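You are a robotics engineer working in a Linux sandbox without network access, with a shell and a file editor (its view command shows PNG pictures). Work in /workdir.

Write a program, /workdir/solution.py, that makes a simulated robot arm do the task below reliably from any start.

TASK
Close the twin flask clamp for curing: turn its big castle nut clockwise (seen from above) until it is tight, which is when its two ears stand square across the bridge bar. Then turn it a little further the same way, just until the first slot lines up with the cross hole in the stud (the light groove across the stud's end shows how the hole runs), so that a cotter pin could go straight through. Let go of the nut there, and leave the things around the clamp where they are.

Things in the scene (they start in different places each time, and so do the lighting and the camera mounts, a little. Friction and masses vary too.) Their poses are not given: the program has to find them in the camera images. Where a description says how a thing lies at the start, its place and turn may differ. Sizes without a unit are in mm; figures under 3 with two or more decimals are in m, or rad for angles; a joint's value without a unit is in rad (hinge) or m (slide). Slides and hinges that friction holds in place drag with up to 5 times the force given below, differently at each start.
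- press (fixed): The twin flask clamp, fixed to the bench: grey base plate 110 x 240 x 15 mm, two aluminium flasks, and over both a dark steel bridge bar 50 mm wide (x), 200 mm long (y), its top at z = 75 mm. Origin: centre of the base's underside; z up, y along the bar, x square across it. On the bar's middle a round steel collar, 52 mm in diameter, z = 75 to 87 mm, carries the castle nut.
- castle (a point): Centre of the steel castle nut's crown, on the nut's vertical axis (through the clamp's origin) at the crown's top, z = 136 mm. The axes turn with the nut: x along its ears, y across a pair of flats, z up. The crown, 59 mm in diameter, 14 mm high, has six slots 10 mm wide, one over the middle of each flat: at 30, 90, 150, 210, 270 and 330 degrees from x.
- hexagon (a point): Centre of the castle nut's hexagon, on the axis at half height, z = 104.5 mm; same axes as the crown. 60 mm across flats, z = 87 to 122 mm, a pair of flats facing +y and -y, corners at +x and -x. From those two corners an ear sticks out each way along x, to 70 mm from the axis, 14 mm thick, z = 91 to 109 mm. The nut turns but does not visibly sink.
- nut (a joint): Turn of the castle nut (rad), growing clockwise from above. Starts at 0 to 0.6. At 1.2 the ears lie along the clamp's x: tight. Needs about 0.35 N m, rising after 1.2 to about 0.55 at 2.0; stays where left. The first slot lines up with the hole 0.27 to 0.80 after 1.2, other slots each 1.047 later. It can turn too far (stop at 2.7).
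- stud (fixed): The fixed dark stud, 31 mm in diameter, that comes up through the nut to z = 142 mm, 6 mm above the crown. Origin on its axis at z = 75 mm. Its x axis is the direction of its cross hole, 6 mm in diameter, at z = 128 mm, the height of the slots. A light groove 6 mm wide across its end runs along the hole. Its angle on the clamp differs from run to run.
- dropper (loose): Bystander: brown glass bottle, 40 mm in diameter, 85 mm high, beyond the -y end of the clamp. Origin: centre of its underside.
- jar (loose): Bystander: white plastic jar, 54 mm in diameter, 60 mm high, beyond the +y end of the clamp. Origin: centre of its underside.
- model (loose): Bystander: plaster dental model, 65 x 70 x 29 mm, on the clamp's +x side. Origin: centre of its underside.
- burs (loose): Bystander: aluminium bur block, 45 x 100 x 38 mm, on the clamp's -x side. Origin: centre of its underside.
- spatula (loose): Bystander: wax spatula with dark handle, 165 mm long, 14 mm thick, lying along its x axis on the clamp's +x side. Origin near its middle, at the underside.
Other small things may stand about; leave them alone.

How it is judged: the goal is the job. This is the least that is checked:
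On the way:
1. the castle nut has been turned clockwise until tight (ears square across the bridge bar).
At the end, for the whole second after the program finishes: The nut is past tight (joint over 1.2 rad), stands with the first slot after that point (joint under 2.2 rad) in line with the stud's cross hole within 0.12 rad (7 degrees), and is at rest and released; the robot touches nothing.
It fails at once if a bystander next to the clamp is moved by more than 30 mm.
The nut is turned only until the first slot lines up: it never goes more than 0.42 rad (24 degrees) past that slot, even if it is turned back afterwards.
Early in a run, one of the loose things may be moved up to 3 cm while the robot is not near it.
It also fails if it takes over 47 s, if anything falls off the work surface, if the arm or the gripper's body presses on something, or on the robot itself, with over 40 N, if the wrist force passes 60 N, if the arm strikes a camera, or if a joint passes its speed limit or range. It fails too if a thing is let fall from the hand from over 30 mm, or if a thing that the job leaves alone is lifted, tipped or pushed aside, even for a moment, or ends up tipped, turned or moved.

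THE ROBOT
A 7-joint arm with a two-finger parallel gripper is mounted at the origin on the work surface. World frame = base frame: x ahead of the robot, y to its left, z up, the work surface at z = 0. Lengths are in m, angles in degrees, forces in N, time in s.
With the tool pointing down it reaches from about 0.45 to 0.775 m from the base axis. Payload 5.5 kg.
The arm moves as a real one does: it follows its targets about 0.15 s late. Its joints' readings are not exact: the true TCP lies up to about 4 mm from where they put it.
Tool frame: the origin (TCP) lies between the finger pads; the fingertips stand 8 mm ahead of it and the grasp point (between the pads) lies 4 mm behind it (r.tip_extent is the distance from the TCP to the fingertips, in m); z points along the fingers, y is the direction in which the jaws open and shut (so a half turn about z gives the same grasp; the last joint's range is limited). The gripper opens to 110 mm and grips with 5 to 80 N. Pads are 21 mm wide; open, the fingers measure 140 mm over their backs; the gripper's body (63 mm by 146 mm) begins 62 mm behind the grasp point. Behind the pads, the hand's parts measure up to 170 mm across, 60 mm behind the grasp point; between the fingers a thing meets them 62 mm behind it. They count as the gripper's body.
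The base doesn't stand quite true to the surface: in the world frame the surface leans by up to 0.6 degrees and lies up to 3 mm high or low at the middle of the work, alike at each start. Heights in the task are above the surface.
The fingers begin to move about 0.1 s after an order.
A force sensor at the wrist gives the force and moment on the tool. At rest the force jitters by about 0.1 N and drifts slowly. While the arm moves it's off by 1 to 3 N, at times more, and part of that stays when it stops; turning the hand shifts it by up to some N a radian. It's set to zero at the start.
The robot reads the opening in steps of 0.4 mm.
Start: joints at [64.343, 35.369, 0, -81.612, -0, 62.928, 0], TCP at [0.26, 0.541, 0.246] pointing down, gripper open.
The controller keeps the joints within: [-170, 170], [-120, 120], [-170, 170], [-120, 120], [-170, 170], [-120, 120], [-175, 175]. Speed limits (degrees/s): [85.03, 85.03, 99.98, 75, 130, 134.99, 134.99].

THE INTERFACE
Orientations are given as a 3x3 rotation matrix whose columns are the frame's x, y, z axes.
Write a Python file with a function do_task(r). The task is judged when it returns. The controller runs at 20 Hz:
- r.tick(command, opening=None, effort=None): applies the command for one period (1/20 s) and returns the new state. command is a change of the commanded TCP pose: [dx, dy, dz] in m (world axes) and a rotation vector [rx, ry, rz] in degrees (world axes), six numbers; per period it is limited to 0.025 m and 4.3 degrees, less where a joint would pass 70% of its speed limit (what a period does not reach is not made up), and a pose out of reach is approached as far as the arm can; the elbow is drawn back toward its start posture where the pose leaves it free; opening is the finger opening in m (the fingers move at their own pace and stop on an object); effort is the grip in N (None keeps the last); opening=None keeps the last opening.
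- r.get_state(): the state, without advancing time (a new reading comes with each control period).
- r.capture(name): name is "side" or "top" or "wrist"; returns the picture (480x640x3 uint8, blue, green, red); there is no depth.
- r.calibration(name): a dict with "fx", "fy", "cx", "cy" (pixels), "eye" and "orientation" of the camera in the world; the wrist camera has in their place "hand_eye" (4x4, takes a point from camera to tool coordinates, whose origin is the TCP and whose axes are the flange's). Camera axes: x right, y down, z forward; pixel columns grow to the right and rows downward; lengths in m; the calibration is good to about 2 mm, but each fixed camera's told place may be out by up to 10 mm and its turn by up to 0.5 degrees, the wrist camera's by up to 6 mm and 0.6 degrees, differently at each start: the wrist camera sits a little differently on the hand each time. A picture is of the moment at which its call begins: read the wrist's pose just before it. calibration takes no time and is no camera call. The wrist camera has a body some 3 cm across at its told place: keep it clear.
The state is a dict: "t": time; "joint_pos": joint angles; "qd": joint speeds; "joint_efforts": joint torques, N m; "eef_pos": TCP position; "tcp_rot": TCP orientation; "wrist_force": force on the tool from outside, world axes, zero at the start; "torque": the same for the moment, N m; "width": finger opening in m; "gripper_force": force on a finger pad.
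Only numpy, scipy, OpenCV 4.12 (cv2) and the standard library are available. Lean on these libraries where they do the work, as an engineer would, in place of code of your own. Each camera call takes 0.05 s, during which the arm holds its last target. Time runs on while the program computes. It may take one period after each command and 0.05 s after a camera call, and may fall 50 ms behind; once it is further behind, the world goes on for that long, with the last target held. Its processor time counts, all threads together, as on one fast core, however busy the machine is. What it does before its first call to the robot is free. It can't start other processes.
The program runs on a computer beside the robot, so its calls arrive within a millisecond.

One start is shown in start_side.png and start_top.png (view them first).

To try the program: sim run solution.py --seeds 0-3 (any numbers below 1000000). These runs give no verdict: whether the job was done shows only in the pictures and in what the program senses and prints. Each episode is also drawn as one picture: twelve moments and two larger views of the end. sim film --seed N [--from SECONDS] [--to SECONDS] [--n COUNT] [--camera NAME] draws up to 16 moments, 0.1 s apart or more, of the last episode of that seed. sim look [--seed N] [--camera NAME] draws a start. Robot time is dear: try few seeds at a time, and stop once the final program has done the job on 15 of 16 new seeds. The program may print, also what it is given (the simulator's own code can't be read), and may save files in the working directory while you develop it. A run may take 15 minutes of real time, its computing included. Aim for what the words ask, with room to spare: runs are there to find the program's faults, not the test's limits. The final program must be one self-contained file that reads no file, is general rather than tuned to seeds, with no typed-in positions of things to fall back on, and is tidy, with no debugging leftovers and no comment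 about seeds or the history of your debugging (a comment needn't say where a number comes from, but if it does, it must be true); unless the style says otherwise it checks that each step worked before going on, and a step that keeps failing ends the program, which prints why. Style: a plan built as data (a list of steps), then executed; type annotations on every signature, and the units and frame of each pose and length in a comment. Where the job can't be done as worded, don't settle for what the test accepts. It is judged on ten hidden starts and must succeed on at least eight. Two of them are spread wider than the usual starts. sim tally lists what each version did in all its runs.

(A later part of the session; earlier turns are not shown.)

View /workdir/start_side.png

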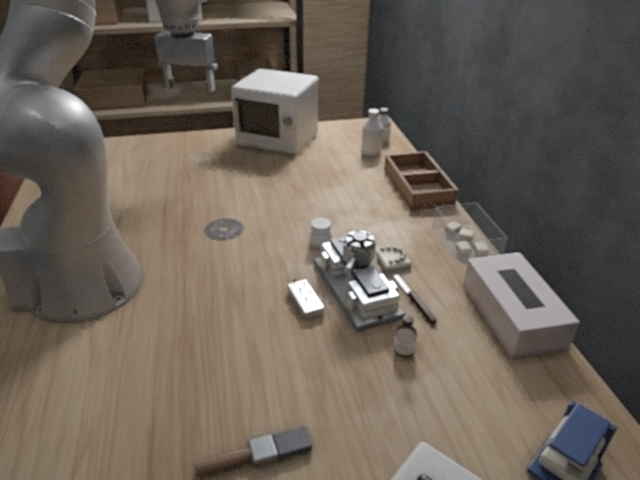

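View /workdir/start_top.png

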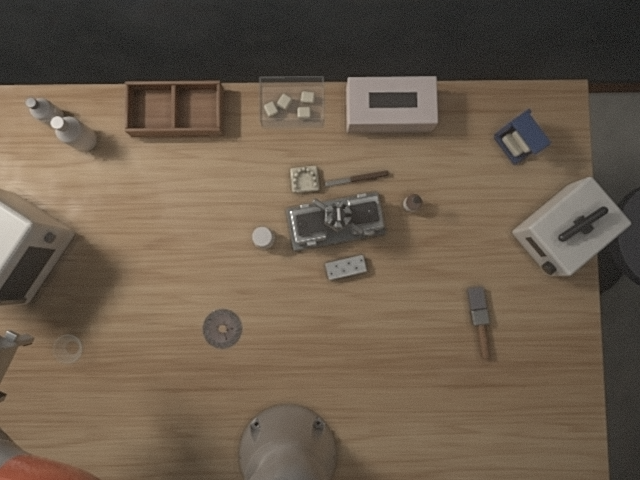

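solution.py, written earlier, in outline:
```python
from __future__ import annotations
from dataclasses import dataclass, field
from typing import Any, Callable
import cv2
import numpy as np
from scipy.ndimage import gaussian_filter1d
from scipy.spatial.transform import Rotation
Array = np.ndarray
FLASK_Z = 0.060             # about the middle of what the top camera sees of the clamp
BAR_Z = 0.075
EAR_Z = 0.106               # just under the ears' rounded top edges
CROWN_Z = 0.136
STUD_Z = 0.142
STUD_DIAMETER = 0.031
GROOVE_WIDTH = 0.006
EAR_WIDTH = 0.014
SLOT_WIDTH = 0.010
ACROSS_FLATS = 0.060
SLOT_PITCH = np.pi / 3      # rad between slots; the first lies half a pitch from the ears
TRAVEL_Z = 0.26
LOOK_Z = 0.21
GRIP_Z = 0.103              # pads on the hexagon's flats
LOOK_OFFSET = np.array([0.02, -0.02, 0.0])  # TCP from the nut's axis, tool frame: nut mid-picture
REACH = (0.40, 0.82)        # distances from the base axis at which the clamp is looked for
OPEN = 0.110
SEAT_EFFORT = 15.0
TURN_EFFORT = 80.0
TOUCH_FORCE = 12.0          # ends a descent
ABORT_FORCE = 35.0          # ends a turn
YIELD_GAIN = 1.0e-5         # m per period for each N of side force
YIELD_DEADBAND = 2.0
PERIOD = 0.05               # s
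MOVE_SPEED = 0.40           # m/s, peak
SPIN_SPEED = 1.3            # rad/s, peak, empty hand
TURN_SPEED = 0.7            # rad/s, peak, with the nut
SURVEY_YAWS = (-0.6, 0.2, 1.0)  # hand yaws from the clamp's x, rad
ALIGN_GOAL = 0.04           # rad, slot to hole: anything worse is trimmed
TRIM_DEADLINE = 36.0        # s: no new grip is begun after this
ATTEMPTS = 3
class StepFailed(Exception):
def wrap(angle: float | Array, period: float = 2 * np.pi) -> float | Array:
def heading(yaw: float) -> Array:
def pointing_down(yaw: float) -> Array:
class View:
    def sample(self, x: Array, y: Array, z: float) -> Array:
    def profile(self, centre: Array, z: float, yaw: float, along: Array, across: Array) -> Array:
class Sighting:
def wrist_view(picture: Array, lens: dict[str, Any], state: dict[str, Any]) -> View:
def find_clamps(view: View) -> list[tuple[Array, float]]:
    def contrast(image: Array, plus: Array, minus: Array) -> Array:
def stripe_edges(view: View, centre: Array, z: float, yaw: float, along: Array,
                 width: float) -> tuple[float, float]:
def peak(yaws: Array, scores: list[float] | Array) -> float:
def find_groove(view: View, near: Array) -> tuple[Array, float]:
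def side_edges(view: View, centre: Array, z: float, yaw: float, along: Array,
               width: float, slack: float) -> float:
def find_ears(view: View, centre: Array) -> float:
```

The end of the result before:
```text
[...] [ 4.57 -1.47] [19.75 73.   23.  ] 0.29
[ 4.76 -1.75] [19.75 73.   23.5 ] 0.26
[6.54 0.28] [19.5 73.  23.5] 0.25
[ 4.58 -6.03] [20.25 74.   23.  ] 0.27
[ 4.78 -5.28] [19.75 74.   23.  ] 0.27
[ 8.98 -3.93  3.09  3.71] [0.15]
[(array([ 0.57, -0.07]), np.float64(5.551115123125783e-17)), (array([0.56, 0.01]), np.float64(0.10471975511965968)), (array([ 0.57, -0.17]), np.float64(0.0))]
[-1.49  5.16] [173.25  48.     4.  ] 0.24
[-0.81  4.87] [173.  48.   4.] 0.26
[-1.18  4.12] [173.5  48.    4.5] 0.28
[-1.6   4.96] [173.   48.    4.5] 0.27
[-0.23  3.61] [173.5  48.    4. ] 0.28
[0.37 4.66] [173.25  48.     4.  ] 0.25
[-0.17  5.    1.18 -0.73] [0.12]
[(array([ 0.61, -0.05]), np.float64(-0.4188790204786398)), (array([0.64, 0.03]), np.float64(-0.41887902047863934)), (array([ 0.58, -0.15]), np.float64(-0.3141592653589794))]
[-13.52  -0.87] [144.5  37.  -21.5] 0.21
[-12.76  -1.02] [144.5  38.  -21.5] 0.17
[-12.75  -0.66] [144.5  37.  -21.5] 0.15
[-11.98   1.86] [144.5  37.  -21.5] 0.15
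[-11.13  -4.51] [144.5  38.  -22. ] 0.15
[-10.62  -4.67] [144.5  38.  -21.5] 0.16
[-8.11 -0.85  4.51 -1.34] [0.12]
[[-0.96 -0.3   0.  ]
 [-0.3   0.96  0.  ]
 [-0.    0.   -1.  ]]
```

```bash
cd /workdir; cat >> solution.py <<'E'


def mean_yaw(yaws: list[float], what: str) -> float:
    """Mean of directions (rad, modulo pi) that ought to agree."""
    offsets = wrap(np.array(yaws) - yaws[0], np.pi)
    if np.ptp(offsets) > 0.07:
        raise StepFailed(f"the pictures disagree about {what}")
    return yaws[0] + float(offsets.mean())


# ---------------------------------------------------------------- motion

def easing(duration: float) -> Array:
    """Fractions of a smooth move reached period by period; duration (s) is at its peak speed."""
    count = max(6, int(np.ceil(duration * np.pi / 2 / PERIOD)))
    return (1 - np.cos(np.linspace(0, np.pi, count + 1)[1:])) / 2


class Arm:
    """The robot with its fingers pointing down, and the pose last commanded."""

    def __init__(self, robot: Any) -> None:
        self.robot = robot
        self.state = robot.get_state()
        self.adopt_pose()

    def adopt_pose(self) -> None:
        """Take the measured pose as the commanded one; the arm must be at rest and free."""
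        self.position = np.array(self.state["eef_pos"])     # TCP, world, m
        self.rotation = np.array(self.state["tcp_rot"])     # tool axes, world

    @property
    def yaw(self) -> float:
        """Commanded yaw of the hand's camera side."""
        return float(np.arctan2(-self.rotation[1, 0], -self.rotation[0, 0]))

    @property
    def force(self) -> Array:
        """Wrist force, world, N."""
        return np.array(self.state["wrist_force"])

    def step(self, position: Array, rotation: Array) -> None:
        """Command this TCP pose (world, m) for one period."""
        turn = Rotation.from_matrix(rotation @ self.rotation.T).as_rotvec(degrees=True)
        self.state = self.robot.tick(np.concatenate([position - self.position, turn]))
        self.position, self.rotation = position, rotation

    def wait(self, duration: float) -> None:
        """Hold the pose for this long (s)."""
        for _ in range(round(duration / PERIOD)):
            self.state = self.robot.tick(np.zeros(6))

    def set_jaws(self, opening: float, effort: float) -> None:
        """Order a finger opening (m) and grip (N)."""
        self.state = self.robot.tick(np.zeros(6), opening=opening, effort=effort)

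    def settle(self) -> None:
        """Wait for the joints to stop."""
        self.wait(0.2)
        for _ in range(20):
            if np.abs(self.state["qd"]).max() < 0.6:
                return
            self.wait(PERIOD)

    def move(self, goal: Array, yaw: float, speed: float = MOVE_SPEED, guarded: bool = False) -> None:
        """Bring the TCP to goal (world, m) round the base axis, the hand to yaw. speed is in m/s.
        A guarded move stops at a touch."""
        def cylindrical(p: Array) -> Array:
            return np.array([np.hypot(p[0], p[1]), np.arctan2(p[1], p[0]), p[2]])

        rest_force = self.force
        for _ in range(ATTEMPTS):
            start, end, facing = cylindrical(self.position), cylindrical(goal), self.rotation
            spin = Rotation.from_matrix(pointing_down(yaw) @ facing.T).as_rotvec()
            wrist_turn = max(np.linalg.norm(spin), abs(spin[2] - (end[1] - start[1])))
            for done in easing(max(np.linalg.norm(goal - self.position) / speed, wrist_turn / SPIN_SPEED)):
                radius, azimuth, z = start + done * (end - start)
                self.step(np.append(radius * heading(azimuth), z),
                          Rotation.from_rotvec(done * spin).as_matrix() @ facing)
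                if guarded and np.linalg.norm(self.force - rest_force) > TOUCH_FORCE:
                    raise StepFailed("the hand touched something on its way")
            self.settle()
            self.adopt_pose()
            if np.linalg.norm(goal - self.position) < 0.001 and abs(wrap(yaw - self.yaw)) < 0.01:
                return
        raise StepFailed("the arm does not reach its target")

    def comply(self, yaw: float, rest_force: Array) -> float:
        """One period at this yaw, giving way to the side force beyond rest_force (world, N).
        Returns the size of that force."""
        push = (self.force - rest_force) * [1, 1, 0]
        size = float(np.linalg.norm(push))
        give = YIELD_GAIN * push * max(0.0, 1 - YIELD_DEADBAND / max(size, 1e-6))
        self.step(self.position + give, pointing_down(yaw))
        return size

    def look(self) -> View:
        """A wrist picture from where the arm rests."""
        state = self.robot.get_state()
        return wrist_view(self.robot.capture("wrist"), self.robot.calibration("wrist"), state)


# ---------------------------------------------------------------- the job

@dataclass
class Job:
    """The arm and what is known of the clamp so far. Yaws are in the world frame, not wrapped."""
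    arm: Arm
    axis: Array = field(init=False)         # the nut's axis, world x, y, m
    bar_yaw: float = field(init=False)      # the clamp's x: where the ears lie when tight
    ear_yaw: float = field(init=False)      # where the ears are
    goal_yaw: float = field(init=False)     # where they are when the first slot lines up
    rest_force: Array = field(init=False)   # wrist reading with the hand free, world, N

    def sight(self, yaw: float) -> Sighting:
        """Measure the clamp from above with the hand at this yaw."""
        self.arm.move(np.append(self.axis, LOOK_Z) + pointing_down(yaw) @ LOOK_OFFSET, yaw)
        return measure(self.arm.look(), self.axis, self.bar_yaw)

    def note_ears(self, ear_yaw: float) -> None:
        """Record the ears' yaw, known modulo pi, as the one within the nut's travel."""
        mid_travel = self.bar_yaw - 0.1
        self.ear_yaw = mid_travel + wrap(ear_yaw - mid_travel, np.pi)


def locate_clamp(job: Job) -> None:
    """Find the clamp with the top camera and confirm it with the wrist camera."""
    arm = job.arm
    lens = arm.robot.calibration("top")
    picture = cv2.GaussianBlur(arm.robot.capture("top").astype(np.float32), (0, 0), 0.8)
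    top = View(picture, lens, np.asarray(lens["eye"]), np.asarray(lens["orientation"]))
    for centre, yaw in find_clamps(top):
        arm.move(np.append(centre, TRAVEL_Z), yaw + SURVEY_YAWS[0])
        try:
            seen = measure(arm.look(), centre, yaw)
        except StepFailed as why:
            print(f"  no clamp at {np.round(centre, 3)}: {why}")
            continue
        job.axis, job.bar_yaw = seen.centre, seen.bar_yaw
        return
    raise StepFailed("the clamp was not found")


def survey(job: Job) -> None:
    """Measure the nut from several hand yaws and work out where the turn must end.

    An error in the camera's mount turns with the hand while the nut stays put, so a fit over
    the views separates the two."""
    hand_yaws = job.bar_yaw + np.array(SURVEY_YAWS)
    seen = [job.sight(yaw) for yaw in hand_yaws]
    model = np.vstack([np.hstack([np.eye(2), pointing_down(yaw)[:2, :2]]) for yaw in hand_yaws])
    centres = np.concatenate([s.centre for s in seen])
    fit = np.linalg.lstsq(model, centres, rcond=None)[0]
    if np.abs(model @ fit - centres).max() > 0.002 or np.linalg.norm(fit[2:]) > 0.02:
        raise StepFailed("the pictures disagree about the nut's axis")
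    job.axis = fit[:2]
    job.bar_yaw = mean_yaw([s.bar_yaw for s in seen], "the bar")
    job.note_ears(mean_yaw([s.ear_yaw for s in seen], "the ears"))
    hole_yaw = mean_yaw([s.hole_yaw for s in seen], "the groove")
    past_tight = (job.bar_yaw + SLOT_PITCH / 2 - hole_yaw) % SLOT_PITCH
    job.goal_yaw = job.bar_yaw - past_tight
    print(f"  axis at {np.round(job.axis, 4)} m; {job.ear_yaw - job.bar_yaw:.2f} rad to tight, "
          f"then {past_tight:.2f} rad to the first slot")


def grip(job: Job) -> None:
    """Lower the open jaws round the hexagon, let it centre them, then grip it firmly."""
    arm = job.arm
    arm.move(np.append(job.axis, STUD_Z + 0.025), job.ear_yaw)
    arm.move(np.append(job.axis, GRIP_Z), job.ear_yaw, speed=0.10, guarded=True)
    job.rest_force = arm.force
    for effort in (SEAT_EFFORT, TURN_EFFORT):
        arm.set_jaws(0.0, effort)
        calm = 0
        for _ in range(50):
            width = arm.state["width"]
            push = arm.comply(job.ear_yaw, job.rest_force)
            holding = arm.state["gripper_force"] > 0.7 * effort and abs(arm.state["width"] - width) < 0.0005
            calm = calm + 1 if holding and push < 2 * YIELD_DEADBAND else 0
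            if calm == 4:
                break
    if abs(arm.state["width"] - ACROSS_FLATS) > 0.003:
        raise StepFailed(f"the jaws are not on the flats (opening {arm.state['width']:.4f} m)")


def turn(job: Job) -> None:
    """Turn the nut through tight to the first slot."""
    arm = job.arm
    sweep = job.goal_yaw - job.ear_yaw
    for done in np.append(easing(abs(sweep) / TURN_SPEED), np.ones(8)):
        arm.comply(job.ear_yaw + done * sweep, job.rest_force)
        if np.linalg.norm(arm.force - job.rest_force) > ABORT_FORCE:
            raise StepFailed("the wrist force grew too high")
        if abs(arm.state["width"] - ACROSS_FLATS) > 0.006:
            raise StepFailed("the nut slipped in the jaws")


def release(job: Job) -> None:
    """Open the jaws and rise straight up, clear of the stud."""
    arm = job.arm
    arm.set_jaws(OPEN, TURN_EFFORT)
    for _ in range(40):
        if arm.state["width"] > OPEN - 0.01:
            break
        arm.wait(PERIOD)
    else:
        raise StepFailed("the jaws do not open")
    arm.move(np.append(arm.position[:2], max(arm.position[2], STUD_Z + 0.025)), arm.yaw, speed=0.2)


def verify(job: Job) -> None:
    """See that the nut is past tight with its first slot on the groove."""
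    seen = job.sight(job.goal_yaw)
    job.note_ears(seen.ear_yaw)
    short = wrap(seen.ear_yaw + SLOT_PITCH / 2 - seen.hole_yaw, SLOT_PITCH)
    past_tight = job.bar_yaw - job.ear_yaw
    print(f"  nut {past_tight:.2f} rad past tight, slot {short:+.3f} rad short of the hole")
    if abs(short) > ALIGN_GOAL or not 0 < past_tight < SLOT_PITCH:
        raise StepFailed("the first slot is not in line with the hole")


@dataclass(frozen=True)
class Step:
    """One line of the plan."""
    action: Callable[[Job], None]
    resume_at: Callable[[Job], None]                    # where the plan goes on if it fails
    recovery: Callable[[Job], None] | None = None       # what is done before that


PLAN = [
    Step(locate_clamp, resume_at=locate_clamp),
    Step(survey, resume_at=survey),
    Step(grip, resume_at=survey, recovery=release),
    Step(turn, resume_at=survey, recovery=release),
    Step(release, resume_at=release),
    Step(verify, resume_at=grip),
]


def do_task(r: Any) -> None:
    """Run the plan; a step that keeps failing, or fails too late to redo, ends it."""
    job = Job(Arm(r))
    actions = [step.action for step in PLAN]
    failures = [0] * len(PLAN)
    index = 0
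    while index < len(PLAN):
        step = PLAN[index]
        print(f"{r.get_state()['t']:5.1f} s  {step.action.__name__}")
        try:
            step.action(job)
            index += 1
        except StepFailed as why:
            print(f"  failed: {why}")
            failures[index] += 1
            if step.recovery:
                step.recovery(job)
            if failures[index] == ATTEMPTS or r.get_state()["t"] > TRIM_DEADLINE:
                print(f"Giving up at {step.action.__name__}: {why}")
                return
            index = actions.index(step.resume_at)
    print("Done: the nut is tight, its first slot is in line with the hole, and it is released.")
E
cat > dev/tail.py <<'E'

_do=do_task
class _R:
    def __init__(s,r): s.r=r; s.log=[]; s.im=[]
    def __getattr__(s,n): return getattr(s.r,n)
    def tick(s,*a,**k):
        st=s.r.tick(*a,**k); s.log.append(st); return st
    def capture(s,n):
        st=s.r.get_state(); im=s.r.capture(n); s.im.append((n,im,st,s.r.calibration(n))); return im
def do_task(r):
    import pickle,time
    w=_R(r)
    try: _do(w)
    finally:
        f='/workdir/dev/run_%d.pkl'%int(time.time()*1000); pickle.dump((w.log,w.im),open(f,'wb')); print(f)
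E
cat solution.py dev/tail.py > dev/dbg.py; sim run dev/dbg.py --seeds 0
cat > dev/log.py <<'E'
import sys,glob,pickle,numpy as np
np.set_printoptions(precision=2,suppress=True,linewidth=200)
L,I=pickle.load(open(sys.argv[1] if len(sys.argv)>1 else sorted(glob.glob('dev/run_*'))[-1],'rb'))
L=[s for s in L if s['eef_pos'][2]<0.11]
for s in L[::2]:
    R=s['tcp_rot'];print('%.2f'%s['t'],(s['eef_pos']-L[0]['eef_pos'])*1e3,'%.3f'%np.arctan2(-R[1,0],-R[0,0]),s['wrist_force'],s['torque'],'%.4f %.1f'%(s['width'],s['gripper_force']))
E
python3 dev/log.py
```

```text
seed 0: ran (22.02 s, 1.07 s of it while the program computed)
  peaks (forces smoothed over 0.04 s; joint_speed as a share of its limit): {'wrist_N': 5.39, 'joint_speed': 0.47}
  printed:
      0.0 s  locate_clamp
      4.4 s  survey
      axis at [ 0.5223 -0.0726] m; 0.87 rad to tight, then 0.41 rad to the first slot
     10.2 s  grip
     13.7 s  turn
     17.0 s  release
     19.0 s  verify
      nut 0.40 rad past tight, slot +0.013 rad short of the hole
    Done: the nut is tight, its first slot is in line with the hole, and it is released.
    /workdir/dev/run_1799214717325.pkl
seed 0 drawn, picture: /workdir/pics/film_5_0.png
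1 run
12.68 [0. 0. 0.] 0.436 [ 1.49 -1.1  -0.65] [-0.02 -0.06  0.02] 0.1107 0.0
12.78 [-0.04  0.01 -3.81] 0.436 [ 1.8  -0.68 -0.79] [-0.02 -0.06  0.02] 0.1107 0.0
12.88 [-0.03  0.01 -5.43] 0.436 [ 1.66 -0.95 -0.15] [-0.01 -0.06  0.01] 0.1107 0.0
12.97 [-0.01 -0.   -5.96] 0.436 [ 1.89 -1.16 -0.03] [-0.03 -0.06  0.02] 0.1107 0.0
13.07 [ 0.01 -0.01 -6.11] 0.436 [ 1.95 -1.09 -0.05] [-0.03 -0.07  0.02] 0.1107 0.0
13.18 [ 0.02 -0.01 -6.16] 0.436 [ 1.82 -1.07  0.07] [-0.03 -0.05  0.02] 0.0844 0.0
13.28 [ 0.12 -0.19 -6.16] 0.436 [ 3.3  -2.5  -1.52] [ 0.28 -0.3  -0.05] 0.0601 15.0
13.38 [ 0.11 -0.18 -6.16] 0.436 [ 3.44 -4.14 -0.95] [-0.22 -0.23 -0.04] 0.0601 15.0
13.47 [ 0.11 -0.18 -6.17] 0.436 [ 3.22 -4.03 -0.92] [-0.19 -0.21 -0.05] 0.0601 15.0
13.57 [ 0.1  -0.15 -6.16] 0.436 [ 3.26 -3.48 -0.5 ] [ 0.12 -0.1  -0.09] 0.0597 80.0
13.68 [ 0.1  -0.15 -6.17] 0.436 [ 3.11 -3.23 -0.36] [ 0.15 -0.08 -0.09] 0.0597 80.0
13.78 [ 0.1  -0.16 -6.16] 0.436 [ 3.   -3.15 -0.23] [ 0.16 -0.06 -0.1 ] 0.0597 80.0
13.88 [ 0.11 -0.16 -6.16] 0.435 [ 2.92 -3.51 -0.12] [ 0.09 -0.02  0.67] 0.0597 80.0
13.97 [ 0.1  -0.15 -6.16] 0.430 [ 2.56 -3.5   0.29] [ 0.06 -0.    0.78] 0.0597 80.0
14.07 [ 0.11 -0.15 -6.16] 0.418 [ 3.05 -3.09  0.05] [ 0.07 -0.03  0.8 ] 0.0597 80.0
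14.18 [ 0.11 -0.15 -6.17] 0.399 [ 2.86 -2.81  0.  ] [ 0.02 -0.04  0.8 ] 0.0597 80.0
14.28 [ 0.11 -0.14 -6.17] 0.373 [ 2.91 -3.01 -0.26] [-0.04 -0.06  0.81] 0.0597 79.9
14.38 [ 0.1  -0.13 -6.18] 0.340 [ 2.95 -2.93  0.02] [-0.14 -0.1   0.83] 0.0597 79.9
14.47 [ 0.09 -0.12 -6.19] 0.301 [ 2.8  -2.37 -0.11] [-0.25 -0.1   0.83] 0.0597 79.9
14.57 [ 0.08 -0.11 -6.19] 0.256 [ 2.47 -2.21  0.03] [-0.39 -0.05  0.82] 0.0597 79.9
14.68 [ 0.09 -0.1  -6.19] 0.205 [ 2.64 -1.6  -0.41] [-0.58 -0.08  0.84] 0.0597 79.9
14.78 [ 0.09 -0.1  -6.19] 0.150 [ 2.91 -1.53  0.03] [-0.8  -0.07  0.84] 0.0597 79.9
14.88 [ 0.09 -0.08 -6.21] 0.091 [ 2.97 -1.64 -0.96] [-1.06 -0.07  0.86] 0.0597 79.8
14.97 [ 0.09 -0.08 -6.21] 0.028 [ 2.85 -0.64 -0.89] [-1.31 -0.02  0.85] 0.0597 79.8
15.07 [ 0.09 -0.07 -6.22] -0.038 [ 3.29 -0.45 -0.67] [-1.59  0.06  0.86] 0.0597 79.8
15.18 [ 0.09 -0.06 -6.22] -0.106 [ 3.93 -0.06 -1.  ] [-1.89  0.15  0.87] 0.0597 79.8
15.28 [ 0.1  -0.05 -6.22] -0.174 [ 4.6  -0.14 -1.66] [-2.15  0.28  0.88] 0.0597 79.8
15.38 [ 0.08 -0.04 -6.23] -0.243 [ 5.19 -0.46 -1.48] [-2.43  0.44  0.87] 0.0597 79.8
15.47 [ 0.09 -0.03 -6.24] -0.312 [ 5.31 -0.06 -1.54] [-2.68  0.65  0.88] 0.0597 79.8
15.57 [ 0.09 -0.02 -6.25] -0.379 [ 5.77 -0.45 -1.27] [-2.93  0.91  0.89] 0.0597 79.8
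15.68 [ 0.08 -0.02 -6.25] -0.445 [ 6.67 -0.06 -1.38] [-3.15  1.19  0.88] 0.0597 79.8
15.78 [ 0.1   0.   -6.26] -0.507 [ 6.31  0.06 -1.06] [-3.32  1.51  0.87] 0.0597 79.8
15.88 [ 0.09  0.01 -6.26] -0.566 [ 6.46 -0.31 -0.55] [-3.48  1.82  0.89] 0.0597 79.8
15.97 [ 0.1   0.01 -6.27] -0.621 [ 6.34 -0.34 -0.13] [-3.6   2.13  0.89] 0.0597 79.8
16.07 [ 0.1   0.03 -6.27] -0.671 [ 6.53 -1.23 -2.7 ] [-3.53  2.36  0.86] 0.0597 79.8
16.18 [ 0.1   0.03 -6.29] -0.715 [ 6.08 -1.31  0.36] [-3.58  2.56  0.87] 0.0597 79.9
16.27 [ 0.11  0.04 -6.3 ] -0.754 [ 6.19 -1.95 -0.1 ] [-3.53  2.67  0.89] 0.0597 79.9
16.38 [ 0.12  0.04 -6.3 ] -0.786 [ 5.3  -1.99  0.51] [-3.49  2.89  0.85] 0.0597 79.9
16.48 [ 0.11 -0.04 -6.3 ] -0.811 [ 5.38 -2.71  1.15] [-3.71  3.08  0.87] 0.0597 79.9
16.57 [ 0.15  0.01 -6.31] -0.829 [ 5.6  -2.12  0.8 ] [-3.56  3.07  0.86] 0.0597 79.9
16.68 [ 0.15  0.01 -6.32] -0.840 [ 5.04 -2.06  0.77] [-3.39  3.07  0.87] 0.0597 80.0
16.77 [ 0.16 -0.   -6.31] -0.845 [ 4.64 -2.09  1.22] [-3.38  3.15  0.86] 0.0597 80.0
16.88 [ 0.16 -0.01 -6.31] -0.846 [ 4.47 -2.08  1.55] [-3.39  3.21  0.86] 0.0597 80.0
16.98 [ 0.17 -0.02 -6.31] -0.847 [ 4.13 -2.23  1.9 ] [-3.39  3.26  0.85] 0.0597 80.0
17.07 [ 0.17 -0.02 -6.31] -0.847 [ 3.91 -2.08  2.22] [-3.4   3.3   0.86] 0.0597 80.0
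17.18 [ 0.57 -0.04 -6.24] -0.848 [ 1.94 -4.44  0.04] [-0.14 -0.07  0.06] 0.0688 0.0
17.27 [ 0.69 -0.08 -6.19] -0.848 [ 1.92 -4.55 -0.35] [-0.15 -0.07  0.03] 0.1012 0.0
17.38 [ 0.65 -0.06 -5.82] -0.848 [ 1.92 -4.83 -1.24] [-0.14 -0.06  0.04] 0.1088 0.0
17.48 [ 0.56 -0.03 -1.85] -0.848 [ 2.2  -4.33 -2.38] [-0.16 -0.05  0.04] 0.1099 0.0
```

View /workdir/pics/film_5_0.png

```bash
cd /workdir; sim run dev/dbg.py --seeds 1,5,6,7 ; for s in $(seq 20 43); do sim look --seed $s --camera top >/dev/null; done
cat > dev/t2.py <<'E'
import sys,glob,pickle; sys.path.insert(0,'.')
from solution import *
top=pickle.load(open(sorted(glob.glob('dev/p1_*'))[0],'rb'))[0][1]
T=[]
for s in range(20,44):
    im=cv2.imread(f'pics/look_{s}.png'); v=View(cv2.GaussianBlur(im.astype(np.float32),(0,0),.8),top,top['eye'],top['orientation'])
    c,y=find_clamps(v)[0]
    def px(p):
        q=(np.r_[p,.06]-v.eye)@v.axes; return int(top['fx']*q[0]/q[2]+top['cx']),int(top['fy']*q[1]/q[2]+top['cy'])
    P=np.array([px(c+a*.065*heading(y)+b*.13*heading(y+np.pi/2)) for a,b in[(1,1),(1,-1),(-1,-1),(-1,1)]])
    cv2.polylines(im,[P],True,(0,255,0),1); T.append(im[90:350,60:540]); print(s,c.round(2),round(y,2),end='; ')
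cv2.imwrite('dev/m.png',np.vstack([np.hstack(T[i:i+4]) for i in range(0,24,4)]))
E
python3 dev/t2.py
```

View /workdir/dev/m.png

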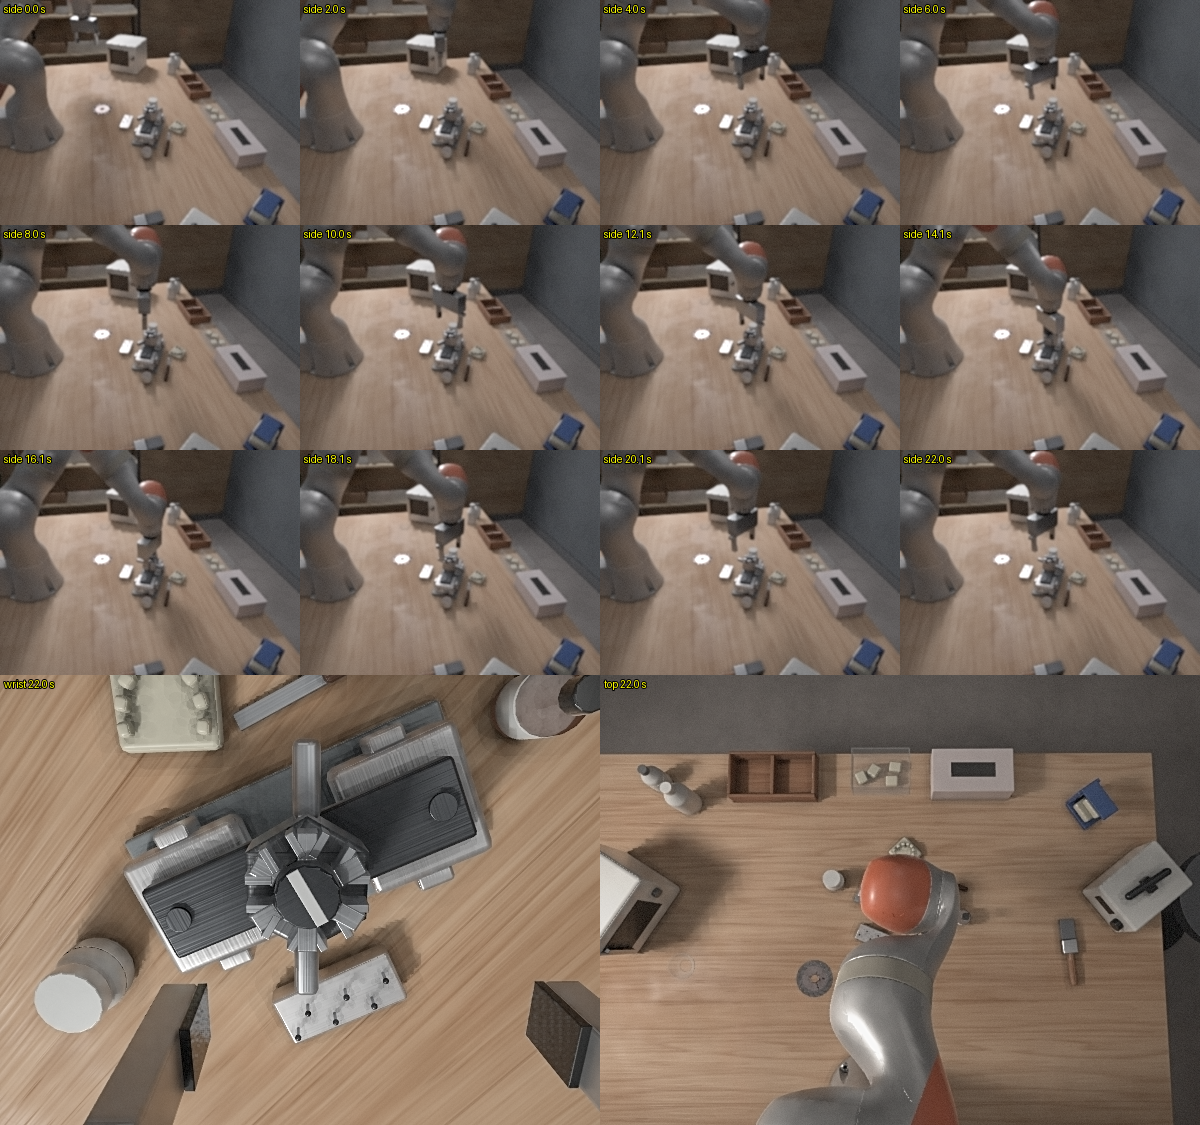

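```text
seed 1: ran (22.49 s, 1.14 s of it while the program computed)
  peaks (forces smoothed over 0.04 s; joint_speed as a share of its limit): {'wrist_N': 6.06, 'joint_speed': 0.47}
  printed:
      0.0 s  locate_clamp
      3.5 s  survey
      axis at [0.5745 0.2661] m; 0.88 rad to tight, then 0.58 rad to the first slot
     10.0 s  grip
     13.8 s  turn
     17.5 s  release
     19.5 s  verify
      nut 0.58 rad past tight, slot +0.009 rad short of the hole
    Done: the nut is tight, its first slot is in line with the hole, and it is released.
    /workdir/dev/run_1799214752561.pkl
seed 5: ran (24.39 s, 0.94 s of it while the program computed)
  peaks (forces smoothed over 0.04 s; joint_speed as a share of its limit): {'wrist_N': 6.11, 'joint_speed': 0.47}
  printed:
      0.0 s  locate_clamp
      4.0 s  survey
      axis at [0.5127 0.0818] m; 1.17 rad to tight, then 0.78 rad to the first slot
     10.1 s  grip
     14.6 s  turn
     19.4 s  release
     21.4 s  verify
      nut 0.78 rad past tight, slot +0.000 rad short of the hole
    Done: the nut is tight, its first slot is in line with the hole, and it is released.
    /workdir/dev/run_1799214750204.pkl
seed 6: ran (21.67 s, 0.97 s of it while the program computed)
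  peaks (forces smoothed over 0.04 s; joint_speed as a share of its limit): {'wrist_N': 6.03, 'joint_speed': 0.47}
  printed:
      0.0 s  locate_clamp
      4.0 s  survey
      axis at [0.499  0.0308] m; 0.79 rad to tight, then 0.63 rad to the first slot
      9.7 s  grip
     13.2 s  turn
     16.8 s  release
     18.7 s  verify
      nut 0.62 rad past tight, slot +0.009 rad short of the hole
    Done: the nut is tight, its first slot is in line with the hole, and it is released.
    /workdir/dev/run_1799214750686.pkl
seed 7: ran (20.27 s, 1.02 s of it while the program computed)
  peaks (forces smoothed over 0.04 s; joint_speed as a share of its limit): {'wrist_N': 6.37, 'joint_speed': 0.48}
  printed:
      0.0 s  locate_clamp
      4.2 s  survey
      axis at [0.4713 0.1047] m; 0.72 rad to tight, then 0.37 rad to the first slot
      9.8 s  grip
     12.8 s  turn
     15.7 s  release
     17.6 s  verify
      nut 0.35 rad past tight, slot +0.017 rad short of the hole
    Done: the nut is tight, its first slot is in line with the hole, and it is released.
    /workdir/dev/run_1799214750289.pkl
seed 1 drawn, picture: /workdir/pics/film_9_1.png
seed 5 drawn, picture: /workdir/pics/film_9_5.png
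seed 6 drawn, picture: /workdir/pics/film_9_6.png
seed 7 drawn, picture: /workdir/pics/film_9_7.png
4 run
20 [0.56 0.07] -0.21; 21 [0.58 0.04] 0.1; 22 [ 0.41 -0.07] 0.42; 23 [ 0.48 -0.08] -0.1; 24 [0.44 0.14] 0.21; 25 [ 0.56 -0.01] 0.1; 26 [0.44 0.09] -0.21; 27 [0.47 0.1 ] -0.42; 28 [0.57 0.08] 0.31; 29 [ 0.62 -0.01] 0.1; 30 [ 0.54 -0.19] 0.31; 
[ WARN:0@5.947] global loadsave.cpp:275 findDecoder imread_('pics/look_31.png'): can't open/read file: check file path/integrity
Traceback (most recent call last):
  File "/workdir/dev/t2.py", line 6, in <module>
    im=cv2.imread(f'pics/look_{s}.png'); v=View(cv2.GaussianBlur(im.astype(np.float32),(0,0),.8),top,top['eye'],top['orientation'])
                                                                 ^^^^^^^^^
AttributeError: 'NoneType' object has no attribute 'astype'
```

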